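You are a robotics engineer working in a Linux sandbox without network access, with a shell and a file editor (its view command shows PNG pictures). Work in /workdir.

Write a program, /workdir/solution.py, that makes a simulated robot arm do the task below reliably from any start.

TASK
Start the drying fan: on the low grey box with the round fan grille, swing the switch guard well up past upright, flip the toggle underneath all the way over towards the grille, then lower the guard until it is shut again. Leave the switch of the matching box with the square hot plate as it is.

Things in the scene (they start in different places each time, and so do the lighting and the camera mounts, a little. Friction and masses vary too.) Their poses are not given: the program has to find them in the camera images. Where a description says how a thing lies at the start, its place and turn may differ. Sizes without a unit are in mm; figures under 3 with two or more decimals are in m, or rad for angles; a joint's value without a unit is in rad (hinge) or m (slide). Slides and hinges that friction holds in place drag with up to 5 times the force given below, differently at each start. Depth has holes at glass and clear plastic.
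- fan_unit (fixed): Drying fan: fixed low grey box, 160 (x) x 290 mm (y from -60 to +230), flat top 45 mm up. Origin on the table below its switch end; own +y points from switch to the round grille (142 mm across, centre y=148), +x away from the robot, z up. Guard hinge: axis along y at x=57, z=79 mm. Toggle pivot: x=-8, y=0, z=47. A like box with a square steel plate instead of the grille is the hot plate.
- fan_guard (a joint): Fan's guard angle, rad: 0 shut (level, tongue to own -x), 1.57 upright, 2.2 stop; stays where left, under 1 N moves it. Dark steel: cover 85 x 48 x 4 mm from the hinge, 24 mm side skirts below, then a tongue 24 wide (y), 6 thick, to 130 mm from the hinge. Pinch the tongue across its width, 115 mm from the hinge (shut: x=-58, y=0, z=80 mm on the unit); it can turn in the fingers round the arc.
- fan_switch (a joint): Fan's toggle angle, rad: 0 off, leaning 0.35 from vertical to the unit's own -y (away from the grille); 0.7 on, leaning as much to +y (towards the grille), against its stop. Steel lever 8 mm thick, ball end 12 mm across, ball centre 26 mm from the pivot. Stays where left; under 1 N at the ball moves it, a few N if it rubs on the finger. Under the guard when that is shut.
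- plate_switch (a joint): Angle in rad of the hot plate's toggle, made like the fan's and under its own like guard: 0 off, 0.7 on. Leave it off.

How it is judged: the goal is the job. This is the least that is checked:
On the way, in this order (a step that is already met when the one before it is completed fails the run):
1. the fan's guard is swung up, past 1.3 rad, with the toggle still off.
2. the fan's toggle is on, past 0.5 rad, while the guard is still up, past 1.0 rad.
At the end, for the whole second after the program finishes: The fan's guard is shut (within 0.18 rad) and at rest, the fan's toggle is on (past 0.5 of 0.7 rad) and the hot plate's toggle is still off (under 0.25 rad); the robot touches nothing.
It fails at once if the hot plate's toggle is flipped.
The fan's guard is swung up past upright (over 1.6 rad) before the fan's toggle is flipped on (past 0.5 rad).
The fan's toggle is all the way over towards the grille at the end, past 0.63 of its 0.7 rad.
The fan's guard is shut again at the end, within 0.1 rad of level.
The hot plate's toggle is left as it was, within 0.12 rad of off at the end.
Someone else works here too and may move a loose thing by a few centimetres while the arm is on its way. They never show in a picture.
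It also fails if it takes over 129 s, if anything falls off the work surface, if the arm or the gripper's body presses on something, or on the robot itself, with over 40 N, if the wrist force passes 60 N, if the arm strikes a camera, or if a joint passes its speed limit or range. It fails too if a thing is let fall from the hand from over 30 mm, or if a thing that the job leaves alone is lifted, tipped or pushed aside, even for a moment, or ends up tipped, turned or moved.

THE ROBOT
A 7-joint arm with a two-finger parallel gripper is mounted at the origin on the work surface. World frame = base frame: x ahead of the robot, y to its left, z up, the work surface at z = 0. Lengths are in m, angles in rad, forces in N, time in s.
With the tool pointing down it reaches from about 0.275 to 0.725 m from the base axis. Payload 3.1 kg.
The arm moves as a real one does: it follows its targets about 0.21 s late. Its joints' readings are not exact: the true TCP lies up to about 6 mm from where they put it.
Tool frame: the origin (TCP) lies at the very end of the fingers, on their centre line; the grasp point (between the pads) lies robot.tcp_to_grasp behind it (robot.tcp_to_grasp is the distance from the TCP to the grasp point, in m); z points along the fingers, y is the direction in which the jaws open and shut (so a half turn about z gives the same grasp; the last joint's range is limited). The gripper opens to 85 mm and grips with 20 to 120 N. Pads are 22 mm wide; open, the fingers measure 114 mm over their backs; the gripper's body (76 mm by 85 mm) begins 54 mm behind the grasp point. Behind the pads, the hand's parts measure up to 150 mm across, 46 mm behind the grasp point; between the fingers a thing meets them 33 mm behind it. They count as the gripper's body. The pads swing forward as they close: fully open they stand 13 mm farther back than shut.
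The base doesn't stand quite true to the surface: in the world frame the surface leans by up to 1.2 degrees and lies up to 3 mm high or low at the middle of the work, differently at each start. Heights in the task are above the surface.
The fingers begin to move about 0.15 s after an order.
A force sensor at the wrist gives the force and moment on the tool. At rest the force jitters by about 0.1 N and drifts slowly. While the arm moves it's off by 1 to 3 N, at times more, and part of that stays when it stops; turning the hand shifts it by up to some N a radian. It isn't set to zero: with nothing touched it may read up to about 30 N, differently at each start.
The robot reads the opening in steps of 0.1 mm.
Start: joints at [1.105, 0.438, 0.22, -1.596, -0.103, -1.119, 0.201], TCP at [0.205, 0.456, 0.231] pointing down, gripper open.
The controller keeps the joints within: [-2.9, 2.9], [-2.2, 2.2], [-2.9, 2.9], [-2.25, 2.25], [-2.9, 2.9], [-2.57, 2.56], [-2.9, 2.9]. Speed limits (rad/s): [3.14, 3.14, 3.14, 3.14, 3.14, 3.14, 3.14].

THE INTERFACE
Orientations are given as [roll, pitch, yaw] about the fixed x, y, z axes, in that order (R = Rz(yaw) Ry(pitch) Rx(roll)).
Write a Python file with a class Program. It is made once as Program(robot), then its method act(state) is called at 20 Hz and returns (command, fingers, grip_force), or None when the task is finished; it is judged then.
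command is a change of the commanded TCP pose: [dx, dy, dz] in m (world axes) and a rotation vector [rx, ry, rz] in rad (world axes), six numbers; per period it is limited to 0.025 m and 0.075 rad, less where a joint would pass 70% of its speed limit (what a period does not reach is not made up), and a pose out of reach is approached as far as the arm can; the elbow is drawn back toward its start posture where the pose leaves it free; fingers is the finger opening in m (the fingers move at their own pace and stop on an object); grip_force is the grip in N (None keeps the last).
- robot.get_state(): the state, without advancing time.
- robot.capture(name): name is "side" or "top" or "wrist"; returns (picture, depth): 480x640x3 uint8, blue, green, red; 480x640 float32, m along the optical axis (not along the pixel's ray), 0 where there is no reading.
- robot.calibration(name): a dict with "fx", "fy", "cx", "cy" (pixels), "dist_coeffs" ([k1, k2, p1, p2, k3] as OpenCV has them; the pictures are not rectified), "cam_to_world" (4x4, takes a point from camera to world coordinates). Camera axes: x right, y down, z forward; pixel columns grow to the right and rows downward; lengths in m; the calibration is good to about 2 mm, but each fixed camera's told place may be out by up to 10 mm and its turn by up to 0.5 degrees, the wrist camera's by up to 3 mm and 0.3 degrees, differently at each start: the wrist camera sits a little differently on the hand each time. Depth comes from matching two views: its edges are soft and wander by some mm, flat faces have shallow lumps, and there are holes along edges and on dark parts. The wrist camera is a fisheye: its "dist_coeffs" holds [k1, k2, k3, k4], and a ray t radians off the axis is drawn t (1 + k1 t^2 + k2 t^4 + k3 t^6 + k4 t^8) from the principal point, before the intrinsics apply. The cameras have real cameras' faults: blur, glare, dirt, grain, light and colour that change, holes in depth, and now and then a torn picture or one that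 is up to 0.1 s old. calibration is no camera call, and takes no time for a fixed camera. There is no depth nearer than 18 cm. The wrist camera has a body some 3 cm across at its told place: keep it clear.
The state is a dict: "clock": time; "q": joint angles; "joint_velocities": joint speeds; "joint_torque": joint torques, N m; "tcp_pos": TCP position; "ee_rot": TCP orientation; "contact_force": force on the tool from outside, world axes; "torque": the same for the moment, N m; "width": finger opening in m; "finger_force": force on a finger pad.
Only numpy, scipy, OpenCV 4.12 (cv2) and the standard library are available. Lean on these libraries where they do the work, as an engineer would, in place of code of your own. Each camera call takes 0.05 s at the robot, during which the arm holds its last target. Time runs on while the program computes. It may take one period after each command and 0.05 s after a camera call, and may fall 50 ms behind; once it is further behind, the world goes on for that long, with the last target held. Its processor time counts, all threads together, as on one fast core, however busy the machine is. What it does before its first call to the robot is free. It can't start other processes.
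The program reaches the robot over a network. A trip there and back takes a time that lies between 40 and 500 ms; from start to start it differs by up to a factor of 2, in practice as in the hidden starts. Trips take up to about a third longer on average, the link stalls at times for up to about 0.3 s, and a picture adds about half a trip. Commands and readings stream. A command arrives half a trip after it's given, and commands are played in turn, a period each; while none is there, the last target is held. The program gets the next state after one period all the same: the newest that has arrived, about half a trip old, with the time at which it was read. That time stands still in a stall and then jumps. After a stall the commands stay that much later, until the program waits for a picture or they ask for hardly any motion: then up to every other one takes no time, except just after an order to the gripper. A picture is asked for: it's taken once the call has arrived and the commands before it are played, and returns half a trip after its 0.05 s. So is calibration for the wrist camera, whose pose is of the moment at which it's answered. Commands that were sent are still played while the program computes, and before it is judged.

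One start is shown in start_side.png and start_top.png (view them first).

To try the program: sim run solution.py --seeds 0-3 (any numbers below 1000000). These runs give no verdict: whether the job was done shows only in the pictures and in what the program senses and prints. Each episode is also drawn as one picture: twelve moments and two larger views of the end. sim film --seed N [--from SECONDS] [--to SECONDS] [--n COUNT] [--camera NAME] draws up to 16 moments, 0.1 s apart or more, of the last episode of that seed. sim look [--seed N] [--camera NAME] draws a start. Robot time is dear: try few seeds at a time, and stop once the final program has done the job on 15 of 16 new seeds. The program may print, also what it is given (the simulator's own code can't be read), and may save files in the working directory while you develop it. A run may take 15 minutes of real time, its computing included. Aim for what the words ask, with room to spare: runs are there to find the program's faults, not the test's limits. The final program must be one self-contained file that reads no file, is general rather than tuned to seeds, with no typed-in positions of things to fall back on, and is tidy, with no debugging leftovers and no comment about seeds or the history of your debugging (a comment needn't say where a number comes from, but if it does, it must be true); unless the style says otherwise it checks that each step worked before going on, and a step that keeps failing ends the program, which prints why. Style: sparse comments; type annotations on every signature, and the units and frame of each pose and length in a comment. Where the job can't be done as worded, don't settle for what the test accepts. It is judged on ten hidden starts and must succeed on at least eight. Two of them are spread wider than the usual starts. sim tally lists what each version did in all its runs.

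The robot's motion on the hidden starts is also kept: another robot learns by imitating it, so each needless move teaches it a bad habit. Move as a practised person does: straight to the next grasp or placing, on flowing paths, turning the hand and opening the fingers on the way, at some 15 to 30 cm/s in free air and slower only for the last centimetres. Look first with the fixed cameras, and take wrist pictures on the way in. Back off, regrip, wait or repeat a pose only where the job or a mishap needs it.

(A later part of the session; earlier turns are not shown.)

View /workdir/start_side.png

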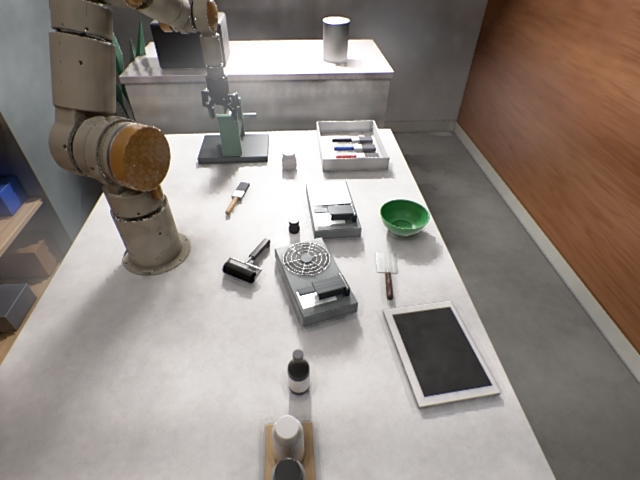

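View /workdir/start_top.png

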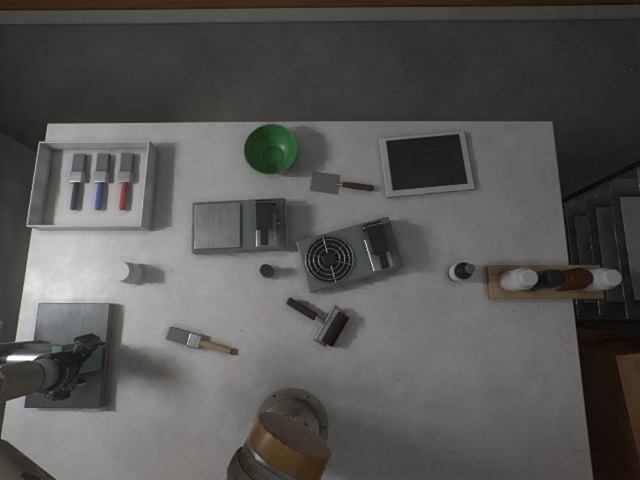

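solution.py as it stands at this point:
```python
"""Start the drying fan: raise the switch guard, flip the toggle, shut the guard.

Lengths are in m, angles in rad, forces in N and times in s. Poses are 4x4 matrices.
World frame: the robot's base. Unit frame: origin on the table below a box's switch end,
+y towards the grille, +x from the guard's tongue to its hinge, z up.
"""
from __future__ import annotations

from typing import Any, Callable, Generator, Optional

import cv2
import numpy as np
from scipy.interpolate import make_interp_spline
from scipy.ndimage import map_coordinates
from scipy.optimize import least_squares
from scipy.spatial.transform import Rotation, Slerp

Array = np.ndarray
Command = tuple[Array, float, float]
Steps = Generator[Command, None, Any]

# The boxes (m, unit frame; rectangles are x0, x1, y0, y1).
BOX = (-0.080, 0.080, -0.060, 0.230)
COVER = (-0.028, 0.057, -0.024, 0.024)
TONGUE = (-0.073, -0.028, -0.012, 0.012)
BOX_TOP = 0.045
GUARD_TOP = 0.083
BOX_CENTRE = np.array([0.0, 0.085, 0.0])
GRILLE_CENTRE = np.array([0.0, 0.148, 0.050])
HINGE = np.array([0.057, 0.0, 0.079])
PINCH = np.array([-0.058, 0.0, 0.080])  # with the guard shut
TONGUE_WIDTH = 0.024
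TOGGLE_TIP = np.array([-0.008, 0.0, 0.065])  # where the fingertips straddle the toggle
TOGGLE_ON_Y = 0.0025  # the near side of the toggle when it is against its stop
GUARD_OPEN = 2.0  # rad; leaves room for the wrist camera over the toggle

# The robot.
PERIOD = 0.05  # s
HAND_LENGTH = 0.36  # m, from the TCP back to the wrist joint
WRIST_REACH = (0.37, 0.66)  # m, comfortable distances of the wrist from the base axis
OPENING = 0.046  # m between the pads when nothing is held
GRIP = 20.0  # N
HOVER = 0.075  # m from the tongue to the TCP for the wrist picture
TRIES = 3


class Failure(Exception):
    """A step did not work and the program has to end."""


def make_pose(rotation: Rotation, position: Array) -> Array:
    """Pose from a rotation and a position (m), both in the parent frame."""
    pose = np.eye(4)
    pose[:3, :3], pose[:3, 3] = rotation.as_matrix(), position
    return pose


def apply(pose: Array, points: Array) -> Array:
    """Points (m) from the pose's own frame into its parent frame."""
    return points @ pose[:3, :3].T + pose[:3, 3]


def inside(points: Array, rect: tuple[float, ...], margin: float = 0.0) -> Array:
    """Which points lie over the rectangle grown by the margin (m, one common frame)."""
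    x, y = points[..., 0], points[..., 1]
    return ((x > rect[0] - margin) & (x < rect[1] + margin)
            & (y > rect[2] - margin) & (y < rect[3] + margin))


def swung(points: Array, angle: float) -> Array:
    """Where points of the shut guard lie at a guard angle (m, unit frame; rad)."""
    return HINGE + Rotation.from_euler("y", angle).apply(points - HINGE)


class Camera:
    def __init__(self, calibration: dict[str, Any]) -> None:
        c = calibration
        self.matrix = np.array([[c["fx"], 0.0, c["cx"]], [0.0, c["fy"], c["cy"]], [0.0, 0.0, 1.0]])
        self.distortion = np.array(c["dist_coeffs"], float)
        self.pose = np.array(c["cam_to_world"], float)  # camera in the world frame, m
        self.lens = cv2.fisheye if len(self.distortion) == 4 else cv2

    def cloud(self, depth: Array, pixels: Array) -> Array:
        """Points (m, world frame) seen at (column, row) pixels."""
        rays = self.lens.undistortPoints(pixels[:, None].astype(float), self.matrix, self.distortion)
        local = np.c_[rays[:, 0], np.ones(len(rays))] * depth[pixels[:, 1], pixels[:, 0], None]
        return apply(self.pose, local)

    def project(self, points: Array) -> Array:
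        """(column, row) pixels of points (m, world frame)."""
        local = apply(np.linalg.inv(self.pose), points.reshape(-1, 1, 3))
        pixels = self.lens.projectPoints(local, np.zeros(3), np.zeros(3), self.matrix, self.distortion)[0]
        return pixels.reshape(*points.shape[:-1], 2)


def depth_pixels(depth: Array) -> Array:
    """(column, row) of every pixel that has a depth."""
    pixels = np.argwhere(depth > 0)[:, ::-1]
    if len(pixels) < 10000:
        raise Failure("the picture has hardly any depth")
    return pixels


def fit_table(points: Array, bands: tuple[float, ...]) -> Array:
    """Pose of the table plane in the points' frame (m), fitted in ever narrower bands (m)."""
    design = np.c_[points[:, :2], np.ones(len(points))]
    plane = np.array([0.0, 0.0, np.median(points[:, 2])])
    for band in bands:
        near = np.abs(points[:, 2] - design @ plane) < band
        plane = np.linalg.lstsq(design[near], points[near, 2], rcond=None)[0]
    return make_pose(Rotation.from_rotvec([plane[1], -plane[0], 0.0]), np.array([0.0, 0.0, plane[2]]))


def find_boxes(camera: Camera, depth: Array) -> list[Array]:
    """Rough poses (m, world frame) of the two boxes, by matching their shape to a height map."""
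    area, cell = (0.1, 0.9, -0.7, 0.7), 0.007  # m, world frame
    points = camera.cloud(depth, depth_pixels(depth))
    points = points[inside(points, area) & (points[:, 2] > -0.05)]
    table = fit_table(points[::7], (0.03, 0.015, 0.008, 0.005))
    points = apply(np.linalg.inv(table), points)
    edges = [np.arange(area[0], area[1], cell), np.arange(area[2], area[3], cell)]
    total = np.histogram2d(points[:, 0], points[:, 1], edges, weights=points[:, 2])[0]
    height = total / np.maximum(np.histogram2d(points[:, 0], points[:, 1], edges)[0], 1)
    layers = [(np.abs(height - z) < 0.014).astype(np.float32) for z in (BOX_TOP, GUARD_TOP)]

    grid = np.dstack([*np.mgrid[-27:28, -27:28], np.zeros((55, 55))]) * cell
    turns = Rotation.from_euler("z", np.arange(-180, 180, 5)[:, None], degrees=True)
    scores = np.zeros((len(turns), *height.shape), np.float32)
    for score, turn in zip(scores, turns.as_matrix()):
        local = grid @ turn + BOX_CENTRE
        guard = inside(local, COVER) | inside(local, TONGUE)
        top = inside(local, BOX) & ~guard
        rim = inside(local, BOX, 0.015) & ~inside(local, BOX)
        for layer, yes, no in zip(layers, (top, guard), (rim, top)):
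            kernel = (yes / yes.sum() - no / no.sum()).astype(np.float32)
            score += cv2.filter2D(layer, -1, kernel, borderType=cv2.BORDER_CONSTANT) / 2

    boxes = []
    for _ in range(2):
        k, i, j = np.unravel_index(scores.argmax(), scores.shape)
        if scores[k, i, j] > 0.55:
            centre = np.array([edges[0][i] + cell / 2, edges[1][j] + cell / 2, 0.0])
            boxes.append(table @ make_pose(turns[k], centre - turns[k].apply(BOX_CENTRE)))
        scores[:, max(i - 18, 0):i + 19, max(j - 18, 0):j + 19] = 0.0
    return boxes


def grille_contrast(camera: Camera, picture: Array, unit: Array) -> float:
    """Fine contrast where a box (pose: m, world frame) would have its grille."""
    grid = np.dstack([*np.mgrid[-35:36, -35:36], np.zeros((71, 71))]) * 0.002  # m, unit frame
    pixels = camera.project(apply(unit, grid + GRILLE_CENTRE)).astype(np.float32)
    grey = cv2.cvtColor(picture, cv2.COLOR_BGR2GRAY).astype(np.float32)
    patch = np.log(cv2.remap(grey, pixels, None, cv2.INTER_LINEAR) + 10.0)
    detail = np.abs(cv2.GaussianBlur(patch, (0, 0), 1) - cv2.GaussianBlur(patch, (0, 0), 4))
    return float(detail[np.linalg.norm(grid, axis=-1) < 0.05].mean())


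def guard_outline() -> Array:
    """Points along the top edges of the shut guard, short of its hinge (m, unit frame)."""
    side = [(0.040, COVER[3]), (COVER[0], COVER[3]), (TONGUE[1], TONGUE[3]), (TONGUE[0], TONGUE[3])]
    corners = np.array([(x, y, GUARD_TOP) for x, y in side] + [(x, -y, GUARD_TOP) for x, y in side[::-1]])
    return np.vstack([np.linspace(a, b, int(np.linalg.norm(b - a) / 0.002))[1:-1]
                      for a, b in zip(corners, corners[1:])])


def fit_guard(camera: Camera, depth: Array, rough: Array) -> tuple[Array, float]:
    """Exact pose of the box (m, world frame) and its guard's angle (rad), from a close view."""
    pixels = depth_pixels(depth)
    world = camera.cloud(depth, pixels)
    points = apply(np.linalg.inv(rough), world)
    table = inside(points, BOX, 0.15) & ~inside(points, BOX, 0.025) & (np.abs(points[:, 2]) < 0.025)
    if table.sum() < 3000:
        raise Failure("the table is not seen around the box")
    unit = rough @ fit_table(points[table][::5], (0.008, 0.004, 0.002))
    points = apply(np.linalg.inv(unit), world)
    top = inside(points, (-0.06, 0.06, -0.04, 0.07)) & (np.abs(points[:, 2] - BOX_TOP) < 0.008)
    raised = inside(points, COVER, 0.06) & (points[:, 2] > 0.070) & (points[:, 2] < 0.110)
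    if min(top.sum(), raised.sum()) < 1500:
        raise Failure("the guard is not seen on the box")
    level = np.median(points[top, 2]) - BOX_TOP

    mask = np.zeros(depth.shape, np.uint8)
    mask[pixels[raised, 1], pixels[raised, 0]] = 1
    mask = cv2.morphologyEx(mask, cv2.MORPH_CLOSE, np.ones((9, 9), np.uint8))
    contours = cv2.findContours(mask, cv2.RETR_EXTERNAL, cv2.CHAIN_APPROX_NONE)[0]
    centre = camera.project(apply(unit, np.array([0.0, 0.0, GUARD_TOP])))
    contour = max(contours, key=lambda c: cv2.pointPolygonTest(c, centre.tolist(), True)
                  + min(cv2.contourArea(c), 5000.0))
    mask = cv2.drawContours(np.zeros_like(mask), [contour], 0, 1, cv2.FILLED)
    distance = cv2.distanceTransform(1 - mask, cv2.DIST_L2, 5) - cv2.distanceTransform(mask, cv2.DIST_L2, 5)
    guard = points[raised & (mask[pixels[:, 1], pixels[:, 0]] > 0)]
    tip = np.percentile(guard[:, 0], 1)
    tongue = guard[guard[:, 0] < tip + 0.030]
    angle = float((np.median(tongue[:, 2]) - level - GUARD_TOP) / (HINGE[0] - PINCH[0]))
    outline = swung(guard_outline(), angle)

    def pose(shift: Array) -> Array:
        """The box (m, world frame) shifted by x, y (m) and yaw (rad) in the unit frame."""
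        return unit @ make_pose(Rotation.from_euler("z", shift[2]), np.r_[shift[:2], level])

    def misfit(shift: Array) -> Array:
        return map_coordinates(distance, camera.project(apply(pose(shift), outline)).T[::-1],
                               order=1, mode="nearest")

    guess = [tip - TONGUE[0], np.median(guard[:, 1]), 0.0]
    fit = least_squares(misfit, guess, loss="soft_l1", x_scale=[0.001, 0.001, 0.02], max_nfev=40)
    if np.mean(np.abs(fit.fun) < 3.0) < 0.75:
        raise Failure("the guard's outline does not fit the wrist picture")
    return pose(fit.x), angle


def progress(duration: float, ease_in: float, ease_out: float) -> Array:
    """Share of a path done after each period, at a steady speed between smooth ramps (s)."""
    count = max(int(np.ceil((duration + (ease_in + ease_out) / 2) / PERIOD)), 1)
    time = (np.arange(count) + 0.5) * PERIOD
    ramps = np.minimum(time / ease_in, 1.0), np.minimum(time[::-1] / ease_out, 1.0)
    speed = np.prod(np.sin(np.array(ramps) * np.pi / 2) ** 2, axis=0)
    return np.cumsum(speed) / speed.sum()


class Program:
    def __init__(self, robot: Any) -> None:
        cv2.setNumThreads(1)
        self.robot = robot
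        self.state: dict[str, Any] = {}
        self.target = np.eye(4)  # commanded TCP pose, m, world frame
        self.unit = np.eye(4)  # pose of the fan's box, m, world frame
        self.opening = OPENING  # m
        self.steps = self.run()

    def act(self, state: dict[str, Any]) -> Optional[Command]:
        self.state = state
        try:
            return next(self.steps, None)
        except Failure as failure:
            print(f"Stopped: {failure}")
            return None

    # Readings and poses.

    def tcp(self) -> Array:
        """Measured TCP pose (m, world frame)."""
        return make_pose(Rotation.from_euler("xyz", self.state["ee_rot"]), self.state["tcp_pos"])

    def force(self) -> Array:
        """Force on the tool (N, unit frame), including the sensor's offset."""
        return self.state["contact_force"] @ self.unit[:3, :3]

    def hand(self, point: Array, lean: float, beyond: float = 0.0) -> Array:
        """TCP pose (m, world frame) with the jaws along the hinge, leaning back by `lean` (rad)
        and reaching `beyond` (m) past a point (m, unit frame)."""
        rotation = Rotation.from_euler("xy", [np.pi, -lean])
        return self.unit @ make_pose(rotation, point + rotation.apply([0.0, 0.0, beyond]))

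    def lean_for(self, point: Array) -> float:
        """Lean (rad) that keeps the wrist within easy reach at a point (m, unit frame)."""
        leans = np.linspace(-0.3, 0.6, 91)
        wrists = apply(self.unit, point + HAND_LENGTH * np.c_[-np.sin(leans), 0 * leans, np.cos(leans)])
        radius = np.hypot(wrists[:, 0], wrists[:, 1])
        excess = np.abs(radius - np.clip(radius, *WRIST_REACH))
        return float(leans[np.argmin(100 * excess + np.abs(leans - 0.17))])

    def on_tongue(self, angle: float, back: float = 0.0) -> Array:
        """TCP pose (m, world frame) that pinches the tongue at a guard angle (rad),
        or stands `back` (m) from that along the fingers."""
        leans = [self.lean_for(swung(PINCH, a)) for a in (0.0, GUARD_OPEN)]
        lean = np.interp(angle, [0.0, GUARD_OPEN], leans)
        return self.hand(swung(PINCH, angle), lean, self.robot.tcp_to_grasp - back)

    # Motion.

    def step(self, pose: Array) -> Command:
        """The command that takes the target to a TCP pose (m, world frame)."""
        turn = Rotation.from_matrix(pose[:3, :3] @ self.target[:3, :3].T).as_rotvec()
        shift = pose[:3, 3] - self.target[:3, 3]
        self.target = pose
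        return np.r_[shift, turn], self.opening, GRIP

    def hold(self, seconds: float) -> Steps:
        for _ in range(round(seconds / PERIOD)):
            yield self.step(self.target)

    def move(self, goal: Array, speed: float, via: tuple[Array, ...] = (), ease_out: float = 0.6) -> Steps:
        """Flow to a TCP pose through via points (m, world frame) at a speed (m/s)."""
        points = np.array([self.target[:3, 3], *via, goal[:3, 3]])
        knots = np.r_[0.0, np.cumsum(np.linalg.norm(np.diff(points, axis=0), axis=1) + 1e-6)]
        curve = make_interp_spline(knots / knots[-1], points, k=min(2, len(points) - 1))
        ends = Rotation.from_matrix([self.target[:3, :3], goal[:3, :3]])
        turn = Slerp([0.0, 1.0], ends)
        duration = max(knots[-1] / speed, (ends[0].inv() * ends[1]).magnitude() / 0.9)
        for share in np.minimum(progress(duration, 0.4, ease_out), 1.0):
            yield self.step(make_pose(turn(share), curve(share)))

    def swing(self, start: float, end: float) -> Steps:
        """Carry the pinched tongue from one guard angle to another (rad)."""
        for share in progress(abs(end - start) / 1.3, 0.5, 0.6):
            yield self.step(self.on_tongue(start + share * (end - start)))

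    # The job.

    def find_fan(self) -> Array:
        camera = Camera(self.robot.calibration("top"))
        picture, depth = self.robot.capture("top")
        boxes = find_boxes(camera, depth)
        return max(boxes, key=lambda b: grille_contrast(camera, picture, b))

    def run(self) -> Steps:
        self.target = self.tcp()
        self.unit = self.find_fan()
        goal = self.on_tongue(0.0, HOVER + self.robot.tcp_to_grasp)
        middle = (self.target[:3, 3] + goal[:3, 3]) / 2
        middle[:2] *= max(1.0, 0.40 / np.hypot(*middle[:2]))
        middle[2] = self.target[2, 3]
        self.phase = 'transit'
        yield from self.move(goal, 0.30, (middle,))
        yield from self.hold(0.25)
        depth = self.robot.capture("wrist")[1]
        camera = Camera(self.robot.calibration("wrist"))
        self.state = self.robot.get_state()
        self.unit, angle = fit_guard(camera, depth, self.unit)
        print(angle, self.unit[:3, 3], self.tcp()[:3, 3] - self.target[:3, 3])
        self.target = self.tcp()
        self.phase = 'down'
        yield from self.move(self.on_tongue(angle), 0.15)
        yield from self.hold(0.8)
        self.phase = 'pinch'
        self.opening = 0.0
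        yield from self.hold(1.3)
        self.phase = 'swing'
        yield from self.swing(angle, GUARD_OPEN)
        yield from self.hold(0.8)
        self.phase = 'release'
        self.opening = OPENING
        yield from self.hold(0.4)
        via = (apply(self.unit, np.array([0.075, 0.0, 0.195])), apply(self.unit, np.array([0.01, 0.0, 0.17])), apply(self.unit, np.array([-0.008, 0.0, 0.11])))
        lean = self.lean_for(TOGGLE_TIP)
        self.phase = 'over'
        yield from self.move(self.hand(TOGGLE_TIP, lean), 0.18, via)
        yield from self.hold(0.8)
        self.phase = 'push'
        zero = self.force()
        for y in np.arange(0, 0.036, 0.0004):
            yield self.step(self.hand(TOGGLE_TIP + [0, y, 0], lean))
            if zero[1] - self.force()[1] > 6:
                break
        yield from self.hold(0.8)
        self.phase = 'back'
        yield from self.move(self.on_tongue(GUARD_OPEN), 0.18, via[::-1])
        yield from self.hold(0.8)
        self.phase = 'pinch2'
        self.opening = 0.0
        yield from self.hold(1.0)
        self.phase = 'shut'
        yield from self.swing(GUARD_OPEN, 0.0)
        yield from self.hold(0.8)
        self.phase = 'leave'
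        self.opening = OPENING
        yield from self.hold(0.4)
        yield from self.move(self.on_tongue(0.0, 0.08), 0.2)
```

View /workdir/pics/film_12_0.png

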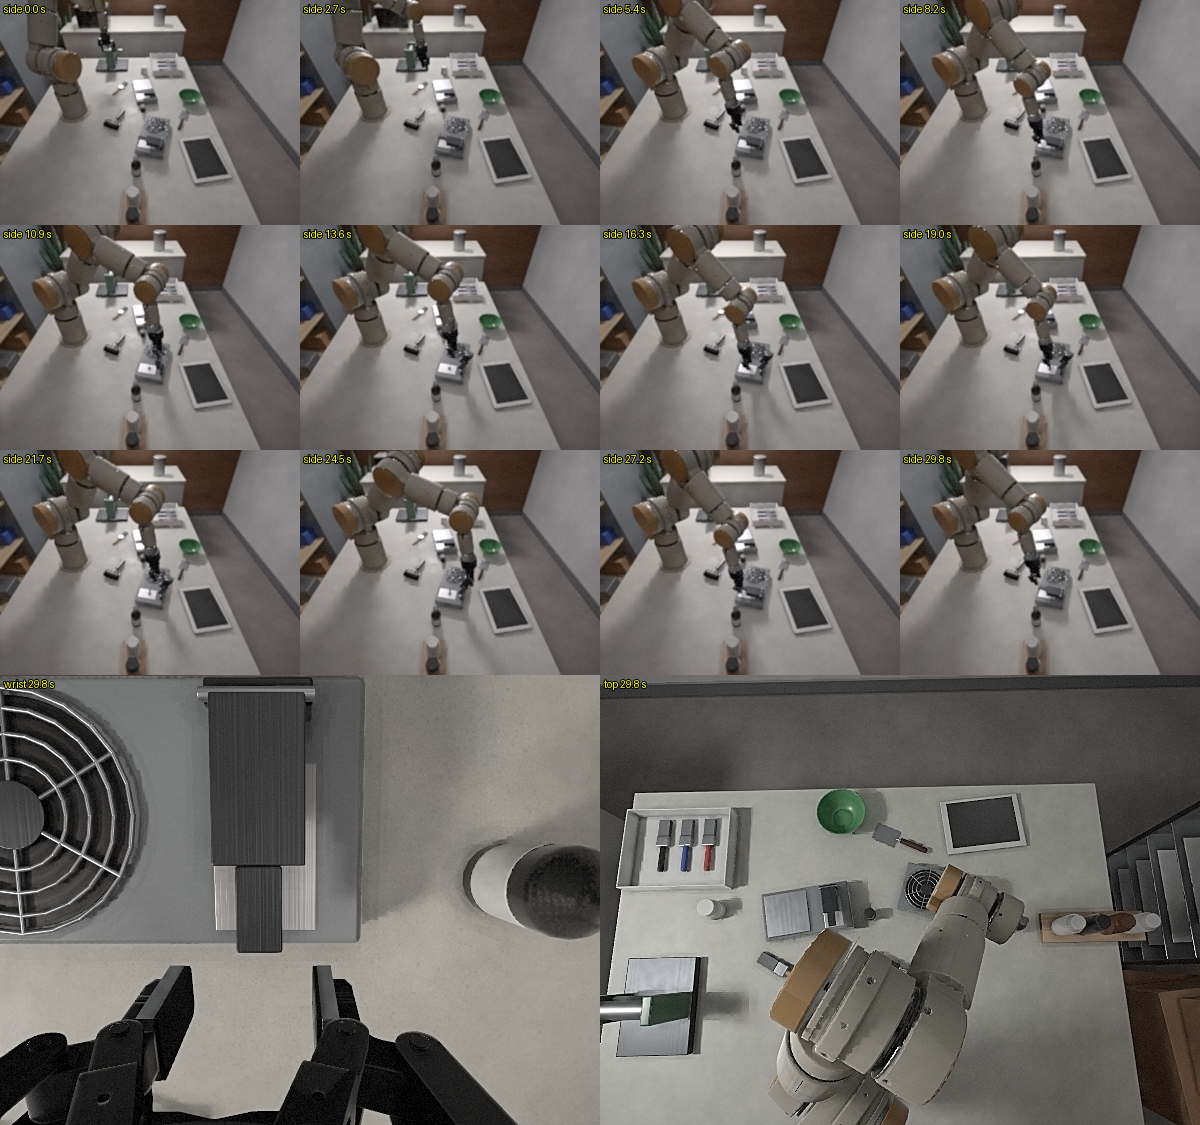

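```bash
cd /workdir; sim film --seed 0 --from 13.5 --to 23 --n 12 --camera wrist
```

```text
picture: /workdir/pics/part_0_0.png
```

View /workdir/pics/part_0_0.png

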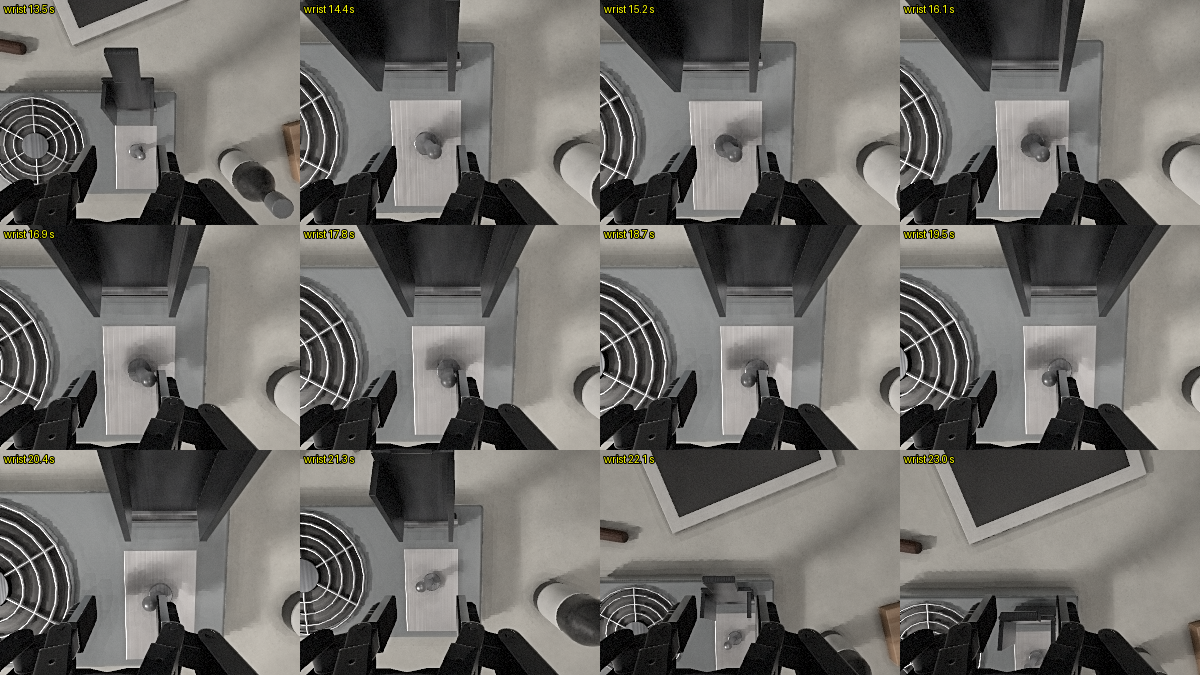

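```bash
cd /workdir; python3 - <<'E'
s=open('solution.py').read()
s=s[:s.index("    def swing(self")]
s+='''    # Looking.

    def find_fan(self) -> Array:
        """Rough pose of the fan's box (m, world frame) from the fixed cameras."""
        for name in ("top", "side") * TRIES:
            camera = Camera(self.robot.calibration(name))
            picture, depth = self.robot.capture(name)
            try:
                boxes = find_boxes(camera, depth)
            except Failure:
                continue
            contrasts = [grille_contrast(camera, picture, box) for box in boxes]
            rival = min(contrasts) if len(boxes) == 2 else 0.02
            if boxes and max(contrasts) > max(0.03, 2.5 * rival):
                return boxes[int(np.argmax(contrasts))]
        raise Failure("no box with a fan grille is seen")

    def look(self) -> Steps:
        """Measure the box's pose and the guard's angle from above the tongue."""
        for attempt in range(TRIES + 1):
            if attempt > 1:
                yield from self.move(self.on_tongue(0.0, HOVER + 0.03 * (attempt - 1)), 0.15)
            yield from self.hold(0.35)
            depth = self.robot.capture("wrist")[1]
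            self.state = self.robot.get_state()
            self.target, self.free_force = self.tcp(), self.force()
            self.wrist.pose = self.target @ self.wrist_mount
            try:
                self.unit, self.guard = fit_guard(self.wrist, depth, self.unit)
                return
            except Failure as failure:
                reason = failure
        raise reason

    # The job.

    def approach(self) -> Steps:
        goal = self.on_tongue(0.0, HOVER)
        middle = (self.target[:3, 3] + goal[:3, 3]) / 2  # m, world frame
        middle[:2] *= max(1.0, BASE_CLEARANCE / np.hypot(*middle[:2]))
        middle[2] = self.target[2, 3]
        yield from self.move(goal, 0.28, (middle,))
        yield from self.look()

    def pinch(self) -> Steps:
        """Close on the tongue and centre on it; returns whether it is held."""
        self.opening = 0.0
        yield from self.wait(lambda: self.holding() or self.state["width"] < TONGUE_WIDTH / 2)
        if not self.holding():
            return False
        # The fingers draw the yielding arm onto the guard's centre line.
        self.unit[:3, 3] += self.unit[:3, 1] * self.in_unit()[1]
        return True

    def swing(self, goal: float) -> Steps:
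        """Carry the pinched tongue to a guard angle (rad) and let go; returns whether it got there."""
        start = self.guard
        for share in progress(abs(goal - start) / 1.3, 0.5, 0.6):
            if not self.track_guard() or np.linalg.norm(self.force() - self.free_force) > FORCE_LIMIT:
                break
            yield self.step(self.on_tongue(start + share * (goal - start)))
        yield from self.hold(0.15)
        self.opening = OPENING
        yield from self.wait(lambda: not self.track_guard() or abs(self.guard - goal) < 0.08)
        yield from self.hold(0.25)
        return abs(self.guard - goal) < 0.2

    def turn_guard(self, goal: float, via: tuple[Array, ...] = ()) -> Steps:
        """Reach the tongue through via points (m, world frame) and turn the guard to an angle (rad)."""
        for _ in range(TRIES):
            yield from self.move(self.on_tongue(self.guard), 0.19 if via else 0.15, via)
            if (yield from self.pinch()) and (yield from self.swing(goal)):
                self.guard = max(goal, 0.0)
                return
            via, self.opening = (), OPENING
            yield from self.wait(lambda: self.state["width"] > OPENING - 0.003)
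            yield from self.move(self.on_tongue(self.guard, HOVER), 0.15)
            if self.guard < 0.15:
                yield from self.look()
        raise Failure(f"the guard could not be turned to {goal:.1f} rad")

    def over_guard(self) -> tuple[Array, ...]:
        """Via points (m, world frame) from the raised tongue to above the toggle."""
        return tuple(apply(self.unit, OVER_GUARD))

    def flip_toggle(self) -> Steps:
        """Straddle the toggle and push it with one finger until its stop is felt."""
        lean = max(self.lean_for(TOGGLE_TIP), 0.0)
        stop = TOGGLE_ON_Y + OPENING / 2  # y of the TCP there, m, unit frame
        via = self.over_guard()

        def resisted() -> bool:
            return bool(self.free_force[1] - self.force()[1] > STOP_FORCE)

        def at_stop() -> bool:
            return resisted() and self.in_unit()[1] > stop - 0.003

        for attempt in range(TRIES):
            tip = TOGGLE_TIP - [0.0, 0.0, 0.002 * attempt]  # m, unit frame
            yield from self.move(self.hand(tip, lean), 0.19, via)
            for press in (0.0035, 0.0055, 0.0075):  # m past the stop, taken up by the arm's give
                yield from self.move(self.hand(tip + [0.0, stop + press, 0.0], lean), 0.05)
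                if (yield from self.wait(at_stop, 1.3)):
                    return
            via = ()
            yield from self.move(self.hand(tip + [0.0, 0.0, 0.03], lean), 0.1)
        raise Failure("the toggle's stop was not felt")

    def shut_guard(self) -> Steps:
        clear = apply(self.unit, TOGGLE_TIP + [0.0, 0.017, 0.012])  # m, world frame; off the toggle
        via = (clear, *self.over_guard()[::-1])
        for _ in range(TRIES):
            yield from self.turn_guard(GUARD_SEATED, via)
            yield from self.move(self.on_tongue(0.0, HOVER), 0.2)
            yield from self.look()
            if self.guard < 0.05:
                return
            via = ()
        raise Failure("the guard does not stay shut")

    def run(self) -> Steps:
        self.wrist = Camera(self.robot.calibration("wrist"))
        self.target = self.tcp()
        self.wrist_mount = np.linalg.inv(self.target) @ self.wrist.pose
        self.unit = self.find_fan()
        yield from self.approach()
        yield from self.turn_guard(GUARD_OPEN)
        yield from self.flip_toggle()
        yield from self.shut_guard()
        print(f"Done: the toggle was pushed to its stop and the guard is shut ({self.guard:.3f} rad).")
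'''
def rep(a,b):
    global s
    assert s.count(a)==1,a
    s=s.replace(a,b)
rep('''TOGGLE_TIP = np.array([-0.008, 0.0, 0.065])  # where the fingertips straddle the toggle
TOGGLE_ON_Y = 0.0025  # the near side of the toggle when it is against its stop
GUARD_OPEN = 2.0  # rad; leaves room for the wrist camera over the toggle
''','''TOGGLE_TIP = np.array([-0.008, 0.0, 0.063])  # the TCP when the fingers straddle the toggle
TOGGLE_ON_Y = 0.026 * np.sin(0.35) - 0.006  # the pushed side of the ball at the stop
OVER_GUARD = np.array([[0.075, 0.0, 0.195], [0.010, 0.0, 0.170], [-0.008, 0.0, 0.110]])  # TCP path
GUARD_OPEN = 2.0  # rad; leaves room for the wrist camera over the toggle
GUARD_SEATED = -0.025  # rad; aiming just past level seats the guard
''')
rep('''HOVER = 0.075  # m from the tongue to the TCP for the wrist picture
''','''BASE_CLEARANCE = 0.40  # m from the base axis to the middle of the approach
HOVER = 0.105  # m back from the pinch, for wrist pictures
STOP_FORCE = 6.5  # N, more than the toggle's drag
FORCE_LIMIT = 45.0  # N, at which a swing is given up
''')
rep('''        self.opening = OPENING  # m
''','''        self.guard = 0.0  # last known angle of the fan's guard, rad
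        self.opening = OPENING  # commanded, m
        self.free_force = np.zeros(3)  # reading with nothing touched, N, unit frame
        self.wrist: Camera
        self.wrist_mount = np.eye(4)  # wrist camera's pose, m, tool frame
''')
rep('''    def hand(self''','''    def in_unit(self, back: float = 0.0) -> Array:
        """Measured position (m, unit frame) of the point `back` (m) behind the TCP."""
        return apply(np.linalg.inv(self.unit) @ self.tcp(), np.array([0.0, 0.0, -back]))

    def holding(self) -> bool:
        return abs(self.state["width"] - TONGUE_WIDTH) < 0.004 and self.state["finger_force"] > GRIP / 2

    def track_guard(self) -> bool:
        """Read the guard's angle off the hand while the tongue is held; returns whether it is."""
        if self.holding():
            arm = self.in_unit(self.robot.tcp_to_grasp) - HINGE  # m, unit frame
            self.guard = float(np.arctan2(arm[2], -arm[0]))
        return self.holding()

    def hand(self''')
rep('''    def move(self, goal: Array, speed: float, via: tuple[Array, ...] = (), ease_out: float = 0.6) -> Steps:''','''    def wait(self, done: Callable[[], bool], seconds: float = 2.5) -> Steps:
        """Hold until the readings, which arrive late, meet a condition; returns whether they did."""
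        for _ in range(round(seconds / PERIOD)):
            if done():
                return True
            yield self.step(self.target)
        return done()

    def move(self, goal: Array, speed: float, via: tuple[Array, ...] = ()) -> Steps:''')
rep("progress(duration, 0.4, ease_out)","progress(duration, 0.4, 0.6)")
rep('''            self.target, self.free_force = self.tcp(), self.force()
''','''            self.target, self.free_force = self.tcp(), self.state["contact_force"]
''')
rep('''        """Force on the tool (N, unit frame), including the sensor's offset."""
        return self.state["contact_force"] @ self.unit[:3, :3]''','''        """Contact force on the tool (N, unit frame)."""
        return (self.state["contact_force"] - self.free_force) @ self.unit[:3, :3]''')
rep("np.linalg.norm(self.force() - self.free_force)","np.linalg.norm(self.force())")
rep('''        def resisted() -> bool:
            return bool(self.free_force[1] - self.force()[1] > STOP_FORCE)

''','')
rep("return resisted() and","return -self.force()[1] > STOP_FORCE and")
rep("nothing touched, N, unit frame","nothing touched, N, world frame")
open('solution.py','w').write(s)
E
cat > t5.py <<'E'
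from solution import *
import pickle,glob,time
np.set_printoptions(precision=3,suppress=True)
for f in sorted(glob.glob('data/s_*')):
    d=pickle.load(open(f,'rb'))
    for n in ('top','side'):
        im,dep,c=d[n]; cam=Camera(c); t=time.process_time()
        print(n,[(u[:3,3],round(np.degrees(np.arctan2(u[1,0],u[0,0]))),round(grille_contrast(cam,im,u),3)) for u in find_boxes(cam,dep)],round(time.process_time()-t,2))
E
python3 t5.py; cat solution.py wrap.py > dbg.py; sim run dbg.py --seeds 2-5
```

```text
top [(array([ 0.501,  0.131, -0.002]), -15, 0.088), (array([ 0.348, -0.315, -0.003]), -30, 0.005)] 1.2
side [(array([ 0.362, -0.322, -0.003]), -30, 0.006), (array([ 0.508,  0.117, -0.007]), -15, 0.139)] 1.07
top [(array([ 0.396, -0.282, -0.003]), -15, 0.004), (array([ 0.419,  0.21 , -0.003]), 30, 0.094)] 1.19
side [(array([ 0.403, -0.261, -0.012]), -15, 0.0), (array([ 0.426,  0.224, -0.013]), 30, 0.105)] 1.02
top [(array([ 0.522, -0.352,  0.   ]), -15, 0.147), (array([0.517, 0.109, 0.006]), 10, 0.009)] 1.07
side [(array([ 0.515, -0.345, -0.003]), -15, 0.161), (array([0.503, 0.116, 0.004]), 10, 0.0)] 0.98
top [(array([0.509, 0.192, 0.012]), -5, 0.015), (array([ 0.537, -0.222,  0.006]), 0, 0.175)] 1.04
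side [(array([ 0.537, -0.208, -0.002]), 0, 0.091), (array([0.509, 0.198, 0.005]), 0, 0.0)] 0.98
top [(array([ 0.475,  0.269, -0.004]), 5, 0.006), (array([ 0.557, -0.293, -0.004]), -20, 0.127)] 1.06
side [(array([ 0.557, -0.286,  0.002]), -20, 0.07), (array([0.468, 0.269, 0.004]), 5, 0.0)] 1.0
top [(array([ 0.537, -0.368, -0.011]), -5, 0.006), (array([ 0.543,  0.166, -0.001]), -15, 0.076)] 1.04
side [(array([ 0.537, -0.361, -0.   ]), -5, 0.006), (array([0.544, 0.165, 0.011]), -10, 0.137)] 1.0
seed 2: ran (23.21 s, 0.17 s of it while the program computed)
  peaks (forces smoothed over 0.04 s; joint_speed as a share of its limit): {'wrist_N': 27.74, 'joint_speed': 0.24}
  printed:
    Done: the toggle was pushed to its stop and the guard is shut (0.018 rad).
    /workdir/data/r_1799217422.966.pkl
seed 3: ran (20.67 s, 0.22 s of it while the program computed)
  peaks (forces smoothed over 0.04 s; joint_speed as a share of its limit): {'wrist_N': 37.27, 'joint_speed': 0.2}
  printed:
    Done: the toggle was pushed to its stop and the guard is shut (-0.003 rad).
    /workdir/data/r_1799217418.793.pkl
seed 4: ran (22.38 s, 0.28 s of it while the program computed)
  peaks (forces smoothed over 0.04 s; joint_speed as a share of its limit): {'wrist_N': 15.4, 'joint_speed': 0.24}
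  printed:
    Done: the toggle was pushed to its stop and the guard is shut (0.010 rad).
    /workdir/data/r_1799217422.166.pkl
seed 5: ran (21.22 s, 0.16 s of it while the program computed)
  peaks (forces smoothed over 0.04 s; joint_speed as a share of its limit): {'wrist_N': 41.34, 'joint_speed': 0.21}
  printed:
    Done: the toggle was pushed to its stop and the guard is shut (-0.001 rad).
    /workdir/data/r_1799217419.227.pkl
seed 2 drawn, picture: /workdir/pics/film_16_2.png
seed 3 drawn, picture: /workdir/pics/film_16_3.png
seed 4 drawn, picture: /workdir/pics/film_16_4.png
seed 5 drawn, picture: /workdir/pics/film_16_5.png
4 run
```

```bash
cd /workdir; cat > sw.py <<'E'
import pickle,sys,numpy as np
from scipy.spatial.transform import Rotation as R
for f in sys.argv[2:]:
  d=pickle.load(open(f,'rb')); print(f)
  L=d['log']; i0=[i for i,l in enumerate(L) if 'turn_guard' in l[0]][0]; f0=L[i0+1][1]['contact_force']; U=L[i0+50][3]; Ui=np.linalg.inv(U)
  for i,(ph,st,T,u,op) in enumerate(L):
    if st['finger_force']<8 or i%int(sys.argv[1]): continue
    r=R.from_euler('xyz',st['ee_rot']); g=(Ui@np.r_[st['tcp_pos']-r.apply([0,0,.0187]),1])[:3]-[.057,0,.079]
    a=np.arctan2(g[2],-g[0]); F=(st['contact_force']-f0)@U[:3,:3]; z=U[:3,:3].T@r.apply([0,0,1])
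    print(f"{st['clock']:5.2f} a {a:5.2f} r {np.hypot(g[0],g[2])*1e3:5.1f} y {g[1]*1e3:4.1f} lean {np.arcsin(z[0]):.2f} Fr {F@[-np.cos(a),0,np.sin(a)]:5.1f} Ft {F@[np.sin(a),0,np.cos(a)]:5.1f} Fy {F[1]:5.1f} ff {st['finger_force']:.0f} w {st['width']*1e3:.1f}")
E
python3 sw.py 2 data/r_1799217419.227.pkl data/r_1799217418.793.pkl
```

```text
data/r_1799217419.227.pkl
 6.29 a  0.10 r 115.0 y -0.1 lean 0.17 Fr   3.9 Ft   0.4 Fy   8.5 ff 29 w 23.5
 6.39 a  0.10 r 115.0 y -0.1 lean 0.17 Fr   2.7 Ft   1.2 Fy   8.2 ff 29 w 23.5
 6.50 a  0.10 r 115.0 y -0.1 lean 0.17 Fr   2.5 Ft   1.5 Fy   8.1 ff 29 w 23.5
 6.59 a  0.10 r 115.0 y -0.1 lean 0.17 Fr   2.9 Ft   1.8 Fy   8.4 ff 29 w 23.5
 6.70 a  0.09 r 115.0 y -0.1 lean 0.17 Fr   2.8 Ft   2.1 Fy   8.5 ff 29 w 23.5
 6.80 a  0.09 r 115.0 y -0.1 lean 0.17 Fr   3.0 Ft   2.2 Fy   7.9 ff 29 w 23.5
 6.89 a  0.09 r 115.0 y  0.0 lean 0.17 Fr   2.5 Ft   2.2 Fy   6.0 ff 29 w 23.5
 7.00 a  0.09 r 115.0 y  0.1 lean 0.17 Fr  -2.2 Ft   0.9 Fy   4.9 ff 29 w 23.5
 7.09 a  0.11 r 115.1 y  0.1 lean 0.17 Fr  -6.2 Ft  -1.3 Fy   4.7 ff 28 w 23.5
 7.19 a  0.17 r 115.4 y  0.0 lean 0.17 Fr  -6.5 Ft  -3.9 Fy   5.7 ff 28 w 23.5
 7.29 a  0.26 r 115.8 y -0.0 lean 0.17 Fr  -3.4 Ft  -4.2 Fy   5.3 ff 29 w 23.5
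 7.40 a  0.38 r 116.1 y -0.0 lean 0.16 Fr   1.9 Ft  -3.9 Fy   4.3 ff 30 w 23.5
 7.49 a  0.48 r 116.4 y -0.0 lean 0.16 Fr   7.2 Ft  -4.4 Fy   5.9 ff 31 w 23.5
 7.59 a  0.59 r 116.5 y -0.0 lean 0.16 Fr  15.8 Ft  -5.4 Fy   4.9 ff 32 w 23.5
 7.70 a  0.72 r 116.4 y  0.0 lean 0.15 Fr  27.0 Ft  -6.3 Fy   4.3 ff 34 w 23.5
 7.80 a  0.84 r 116.0 y  0.1 lean 0.15 Fr  39.3 Ft  -6.9 Fy   3.8 ff 37 w 23.5
 7.90 a  0.98 r 115.4 y  0.2 lean 0.16 Fr  32.8 Ft  -7.8 Fy   1.6 ff 38 w 23.5
 8.00 a  1.15 r 115.6 y  0.2 lean 0.17 Fr  12.3 Ft  -6.1 Fy   1.1 ff 37 w 23.5
 8.09 a  1.27 r 115.7 y  0.2 lean 0.17 Fr  18.1 Ft  -6.8 Fy   0.1 ff 38 w 23.5
 8.20 a  1.42 r 115.8 y  0.3 lean 0.17 Fr  17.7 Ft  -7.6 Fy  -0.1 ff 38 w 23.5
 8.30 a  1.55 r 115.9 y  0.3 lean 0.17 Fr  17.3 Ft  -7.0 Fy   0.5 ff 38 w 23.5
 8.39 a  1.67 r 116.0 y  0.3 lean 0.17 Fr  15.0 Ft  -6.7 Fy   0.3 ff 38 w 23.5
 8.49 a  1.79 r 116.0 y  0.3 lean 0.17 Fr  14.2 Ft  -6.6 Fy   1.2 ff 38 w 23.5
 8.59 a  1.88 r 116.0 y  0.2 lean 0.17 Fr  13.6 Ft  -6.4 Fy   2.6 ff 39 w 23.5
 8.70 a  1.95 r 116.1 y  0.2 lean 0.17 Fr  12.8 Ft  -5.4 Fy   2.0 ff 39 w 23.5
 8.80 a  1.98 r 116.1 y  0.2 lean 0.17 Fr  12.1 Ft  -6.1 Fy   2.6 ff 39 w 23.5
 8.90 a  1.99 r 116.1 y  0.3 lean 0.17 Fr  11.3 Ft  -6.2 Fy   2.1 ff 39 w 23.5
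 9.00 a  2.00 r 116.1 y  0.3 lean 0.17 Fr  10.3 Ft  -6.1 Fy   1.8 ff 39 w 23.5
14.80 a  2.00 r 117.0 y  0.4 lean 0.17 Fr   1.6 Ft  -1.9 Fy  -0.4 ff 29 w 23.6
14.89 a  2.00 r 117.0 y  0.4 lean 0.17 Fr   2.0 Ft  -2.8 Fy  -0.4 ff 29 w 23.6
14.99 a  2.00 r 117.0 y  0.4 lean 0.17 Fr   1.9 Ft  -3.5 Fy  -0.3 ff 29 w 23.6
15.10 a  2.00 r 117.0 y  0.4 lean 0.17 Fr   1.3 Ft  -4.2 Fy  -0.6 ff 29 w 23.6
15.20 a  2.00 r 117.0 y  0.4 lean 0.17 Fr   0.9 Ft  -4.7 Fy  -1.0 ff 29 w 23.6
15.29 a  2.01 r 117.0 y  0.4 lean 0.17 Fr   0.6 Ft  -5.2 Fy  -1.4 ff 29 w 23.6
15.38 a  2.01 r 117.0 y  0.5 lean 0.17 Fr   0.4 Ft  -5.2 Fy  -2.0 ff 29 w 23.6
15.48 a  2.01 r 116.9 y  0.4 lean 0.17 Fr   7.9 Ft  -5.5 Fy  -1.3 ff 30 w 23.6
15.60 a  2.00 r 116.9 y  0.2 lean 0.18 Fr   9.5 Ft   0.4 Fy   1.7 ff 30 w 23.6
15.70 a  1.95 r 116.8 y  0.1 lean 0.18 Fr   5.1 Ft   6.2 Fy   3.5 ff 29 w 23.6
15.79 a  1.86 r 116.4 y  0.1 lean 0.18 Fr   5.2 Ft   5.8 Fy   3.1 ff 29 w 23.6
15.89 a  1.75 r 115.9 y  0.2 lean 0.18 Fr   4.8 Ft   5.2 Fy   1.6 ff 29 w 23.6
16.00 a  1.62 r 115.3 y  0.2 lean 0.18 Fr   5.1 Ft   5.2 Fy   0.7 ff 28 w 23.6
16.10 a  1.49 r 114.7 y  0.2 lean 0.18 Fr   6.1 Ft   5.3 Fy   0.3 ff 28 w 23.6
16.18 a  1.40 r 114.2 y  0.2 lean 0.18 Fr   5.9 Ft   4.8 Fy  -0.5 ff 29 w 23.6
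16.29 a  1.25 r 113.4 y  0.3 lean 0.18 Fr   6.6 Ft   5.6 Fy  -1.0 ff 29 w 23.6
16.40 a  1.11 r 112.6 y  0.3 lean 0.18 Fr   7.3 Ft   5.4 Fy  -2.4 ff 29 w 23.6
16.50 a  0.98 r 111.9 y  0.3 lean 0.18 Fr   6.8 Ft   5.6 Fy  -1.9 ff 30 w 23.6
16.59 a  0.86 r 111.4 y  0.4 lean 0.18 Fr  -1.7 Ft   4.1 Fy  -2.6 ff 28 w 23.6
16.69 a  0.76 r 111.3 y  0.4 lean 0.18 Fr -10.2 Ft   5.7 Fy  -5.1 ff 27 w 23.6
16.80 a  0.62 r 111.0 y  0.5 lean 0.18 Fr  -3.6 Ft   4.0 Fy  -5.7 ff 25 w 23.6
16.90 a  0.48 r 110.6 y  0.6 lean 0.18 Fr  -4.2 Ft   3.6 Fy  -6.2 ff 24 w 23.6
17.00 a  0.35 r 110.2 y  0.6 lean 0.18 Fr  -3.3 Ft   4.4 Fy  -5.6 ff 23 w 23.6
17.09 a  0.24 r 109.9 y  0.7 lean 0.18 Fr  -4.4 Ft   3.8 Fy  -5.8 ff 23 w 23.6
17.19 a  0.14 r 109.7 y  0.7 lean 0.18 Fr  -6.0 Ft   2.5 Fy  -6.0 ff 23 w 23.6
17.30 a  0.07 r 109.6 y  0.7 lean 0.18 Fr  -6.4 Ft   3.6 Fy  -6.2 ff 23 w 23.6
17.38 a  0.04 r 109.5 y  0.7 lean 0.18 Fr  -5.7 Ft   3.2 Fy  -5.8 ff 23 w 23.6
17.49 a  0.03 r 109.4 y  0.7 lean 0.18 Fr   0.5 Ft  13.4 Fy  -6.0 ff 24 w 23.6
17.58 a  0.03 r 109.4 y  0.7 lean 0.18 Fr   3.3 Ft  18.3 Fy  -5.6 ff 24 w 23.6
data/r_1799217418.793.pkl
 5.76 a  0.02 r 114.6 y -0.1 lean 0.10 Fr   0.3 Ft   2.1 Fy   1.9 ff 28 w 23.5
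 5.85 a  0.02 r 114.6 y -0.0 lean 0.10 Fr   0.3 Ft   1.9 Fy   1.5 ff 29 w 23.5
 5.95 a  0.01 r 114.6 y -0.0 lean 0.10 Fr   0.2 Ft   2.1 Fy   1.4 ff 29 w 23.5
 6.04 a  0.01 r 114.6 y -0.0 lean 0.10 Fr   0.2 Ft   2.3 Fy   1.4 ff 29 w 23.5
 6.16 a  0.01 r 114.6 y -0.0 lean 0.10 Fr  -0.2 Ft   2.2 Fy   1.2 ff 29 w 23.5
 6.26 a  0.01 r 114.7 y -0.0 lean 0.10 Fr  -0.4 Ft   2.3 Fy   1.2 ff 29 w 23.5
 6.35 a  0.01 r 114.7 y -0.0 lean 0.10 Fr  -0.4 Ft   2.1 Fy   1.4 ff 29 w 23.5
 6.46 a  0.02 r 114.7 y  0.0 lean 0.10 Fr  -3.2 Ft  -1.9 Fy   0.3 ff 28 w 23.5
 6.55 a  0.05 r 114.8 y  0.2 lean 0.10 Fr -10.1 Ft  -5.0 Fy  -2.0 ff 28 w 23.5
 6.65 a  0.13 r 115.0 y  0.3 lean 0.10 Fr -11.7 Ft  -5.1 Fy  -1.8 ff 28 w 23.5
 6.75 a  0.23 r 115.3 y  0.2 lean 0.10 Fr -10.1 Ft  -4.4 Fy   0.5 ff 28 w 23.5
 6.83 a  0.32 r 115.6 y  0.2 lean 0.11 Fr  -7.4 Ft  -5.3 Fy   1.9 ff 28 w 23.5
 6.95 a  0.45 r 115.9 y  0.2 lean 0.11 Fr  -5.4 Ft  -5.5 Fy   1.3 ff 29 w 23.5
 7.06 a  0.58 r 116.2 y  0.2 lean 0.11 Fr  -2.8 Ft  -4.9 Fy   2.1 ff 29 w 23.5
 7.16 a  0.69 r 116.3 y  0.2 lean 0.11 Fr   3.0 Ft  -6.0 Fy   2.5 ff 30 w 23.5
 7.25 a  0.79 r 116.3 y  0.2 lean 0.11 Fr  11.6 Ft  -6.0 Fy   3.5 ff 32 w 23.5
 7.32 a  0.87 r 116.0 y  0.1 lean 0.11 Fr  20.8 Ft  -6.8 Fy   4.9 ff 33 w 23.5
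 7.45 a  1.05 r 115.1 y  0.1 lean 0.12 Fr  21.0 Ft  -7.1 Fy   5.0 ff 35 w 23.5
 7.54 a  1.20 r 114.8 y  0.1 lean 0.13 Fr  16.2 Ft  -6.1 Fy   3.1 ff 35 w 23.5
 7.64 a  1.34 r 114.4 y  0.0 lean 0.14 Fr  21.9 Ft  -7.4 Fy   3.9 ff 37 w 23.5
 7.76 a  1.47 r 114.1 y -0.0 lean 0.15 Fr  18.7 Ft  -7.8 Fy   3.6 ff 37 w 23.5
 7.86 a  1.59 r 113.9 y -0.1 lean 0.15 Fr  18.1 Ft  -8.3 Fy   2.7 ff 38 w 23.5
 7.95 a  1.70 r 113.8 y -0.1 lean 0.16 Fr  17.1 Ft  -7.6 Fy   2.8 ff 38 w 23.5
 8.05 a  1.81 r 113.7 y -0.1 lean 0.16 Fr  16.0 Ft  -7.3 Fy   1.7 ff 38 w 23.5
 8.16 a  1.90 r 113.7 y -0.2 lean 0.17 Fr  14.7 Ft  -7.4 Fy   1.8 ff 39 w 23.5
 8.25 a  1.95 r 113.7 y -0.2 lean 0.17 Fr  14.1 Ft  -7.1 Fy   2.0 ff 39 w 23.5
 8.36 a  1.97 r 113.7 y -0.2 lean 0.17 Fr  13.5 Ft  -7.2 Fy   1.5 ff 39 w 23.5
 8.44 a  1.98 r 113.7 y -0.2 lean 0.17 Fr  12.9 Ft  -7.2 Fy   1.5 ff 39 w 23.5
 8.54 a  1.98 r 113.7 y -0.2 lean 0.17 Fr  11.8 Ft  -7.5 Fy   1.4 ff 39 w 23.5
14.26 a  2.01 r 115.4 y -0.2 lean 0.17 Fr   1.5 Ft  -2.5 Fy   0.7 ff 29 w 23.6
14.36 a  2.01 r 115.4 y -0.2 lean 0.17 Fr   0.8 Ft  -3.3 Fy   0.7 ff 29 w 23.6
14.45 a  2.01 r 115.4 y -0.2 lean 0.17 Fr   0.3 Ft  -4.2 Fy   0.9 ff 29 w 23.6
14.55 a  2.01 r 115.4 y -0.2 lean 0.17 Fr   0.0 Ft  -5.0 Fy   1.0 ff 29 w 23.6
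14.66 a  2.02 r 115.5 y -0.2 lean 0.17 Fr   1.9 Ft  -5.9 Fy   1.4 ff 29 w 23.6
14.76 a  2.02 r 115.4 y -0.2 lean 0.17 Fr   5.0 Ft  -5.7 Fy   1.7 ff 29 w 23.6
14.85 a  2.02 r 115.4 y -0.2 lean 0.17 Fr   6.9 Ft  -6.2 Fy   1.8 ff 29 w 23.6
14.94 a  2.02 r 115.4 y -0.2 lean 0.17 Fr  12.1 Ft  -6.0 Fy   2.0 ff 30 w 23.6
15.06 a  2.00 r 115.3 y -0.2 lean 0.17 Fr   6.9 Ft   2.7 Fy   0.5 ff 29 w 23.6
15.15 a  1.95 r 115.1 y -0.2 lean 0.17 Fr   5.6 Ft   6.0 Fy   1.3 ff 29 w 23.6
15.26 a  1.86 r 114.5 y -0.3 lean 0.17 Fr   4.2 Ft   5.5 Fy   5.9 ff 29 w 23.6
15.35 a  1.75 r 113.9 y -0.4 lean 0.17 Fr   3.1 Ft   6.2 Fy   7.6 ff 29 w 23.6
15.46 a  1.62 r 113.2 y -0.3 lean 0.16 Fr   2.0 Ft   5.7 Fy   7.7 ff 29 w 23.6
15.56 a  1.50 r 112.7 y -0.3 lean 0.16 Fr   1.7 Ft   6.0 Fy   7.6 ff 29 w 23.6
15.65 a  1.38 r 112.1 y -0.3 lean 0.15 Fr   2.7 Ft   7.0 Fy   8.1 ff 29 w 23.6
15.75 a  1.26 r 111.6 y -0.2 lean 0.15 Fr   3.9 Ft   5.9 Fy   8.5 ff 29 w 23.6
15.85 a  1.13 r 110.9 y -0.2 lean 0.15 Fr   4.8 Ft   5.2 Fy   9.3 ff 30 w 23.6
15.94 a  1.01 r 110.4 y -0.2 lean 0.14 Fr   5.7 Ft   6.0 Fy   8.9 ff 29 w 23.6
16.05 a  0.88 r 110.0 y -0.2 lean 0.14 Fr  -2.2 Ft   4.7 Fy   8.0 ff 27 w 23.6
16.16 a  0.75 r 109.7 y -0.2 lean 0.14 Fr   1.2 Ft   5.5 Fy   8.6 ff 26 w 23.6
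16.24 a  0.64 r 109.4 y -0.3 lean 0.13 Fr   3.3 Ft   5.8 Fy   7.7 ff 25 w 23.6
16.36 a  0.48 r 108.9 y -0.3 lean 0.13 Fr   3.8 Ft   4.4 Fy   7.4 ff 24 w 23.6
16.45 a  0.35 r 108.5 y -0.3 lean 0.12 Fr   2.6 Ft   4.3 Fy   7.6 ff 23 w 23.6
16.56 a  0.22 r 108.3 y -0.3 lean 0.12 Fr   1.0 Ft   4.0 Fy   6.1 ff 22 w 23.6
16.65 a  0.13 r 108.1 y -0.3 lean 0.11 Fr   0.3 Ft   4.1 Fy   5.7 ff 22 w 23.6
16.76 a  0.06 r 108.0 y -0.3 lean 0.11 Fr  -1.3 Ft   3.7 Fy   4.9 ff 22 w 23.6
16.86 a  0.02 r 108.0 y -0.3 lean 0.11 Fr  -1.8 Ft   3.5 Fy   5.3 ff 22 w 23.6
16.96 a  0.01 r 107.9 y -0.4 lean 0.11 Fr   3.9 Ft  29.0 Fy   8.5 ff 25 w 23.6
17.06 a  0.01 r 107.9 y -0.5 lean 0.11 Fr   4.7 Ft  35.2 Fy   9.4 ff 26 w 23.6
```

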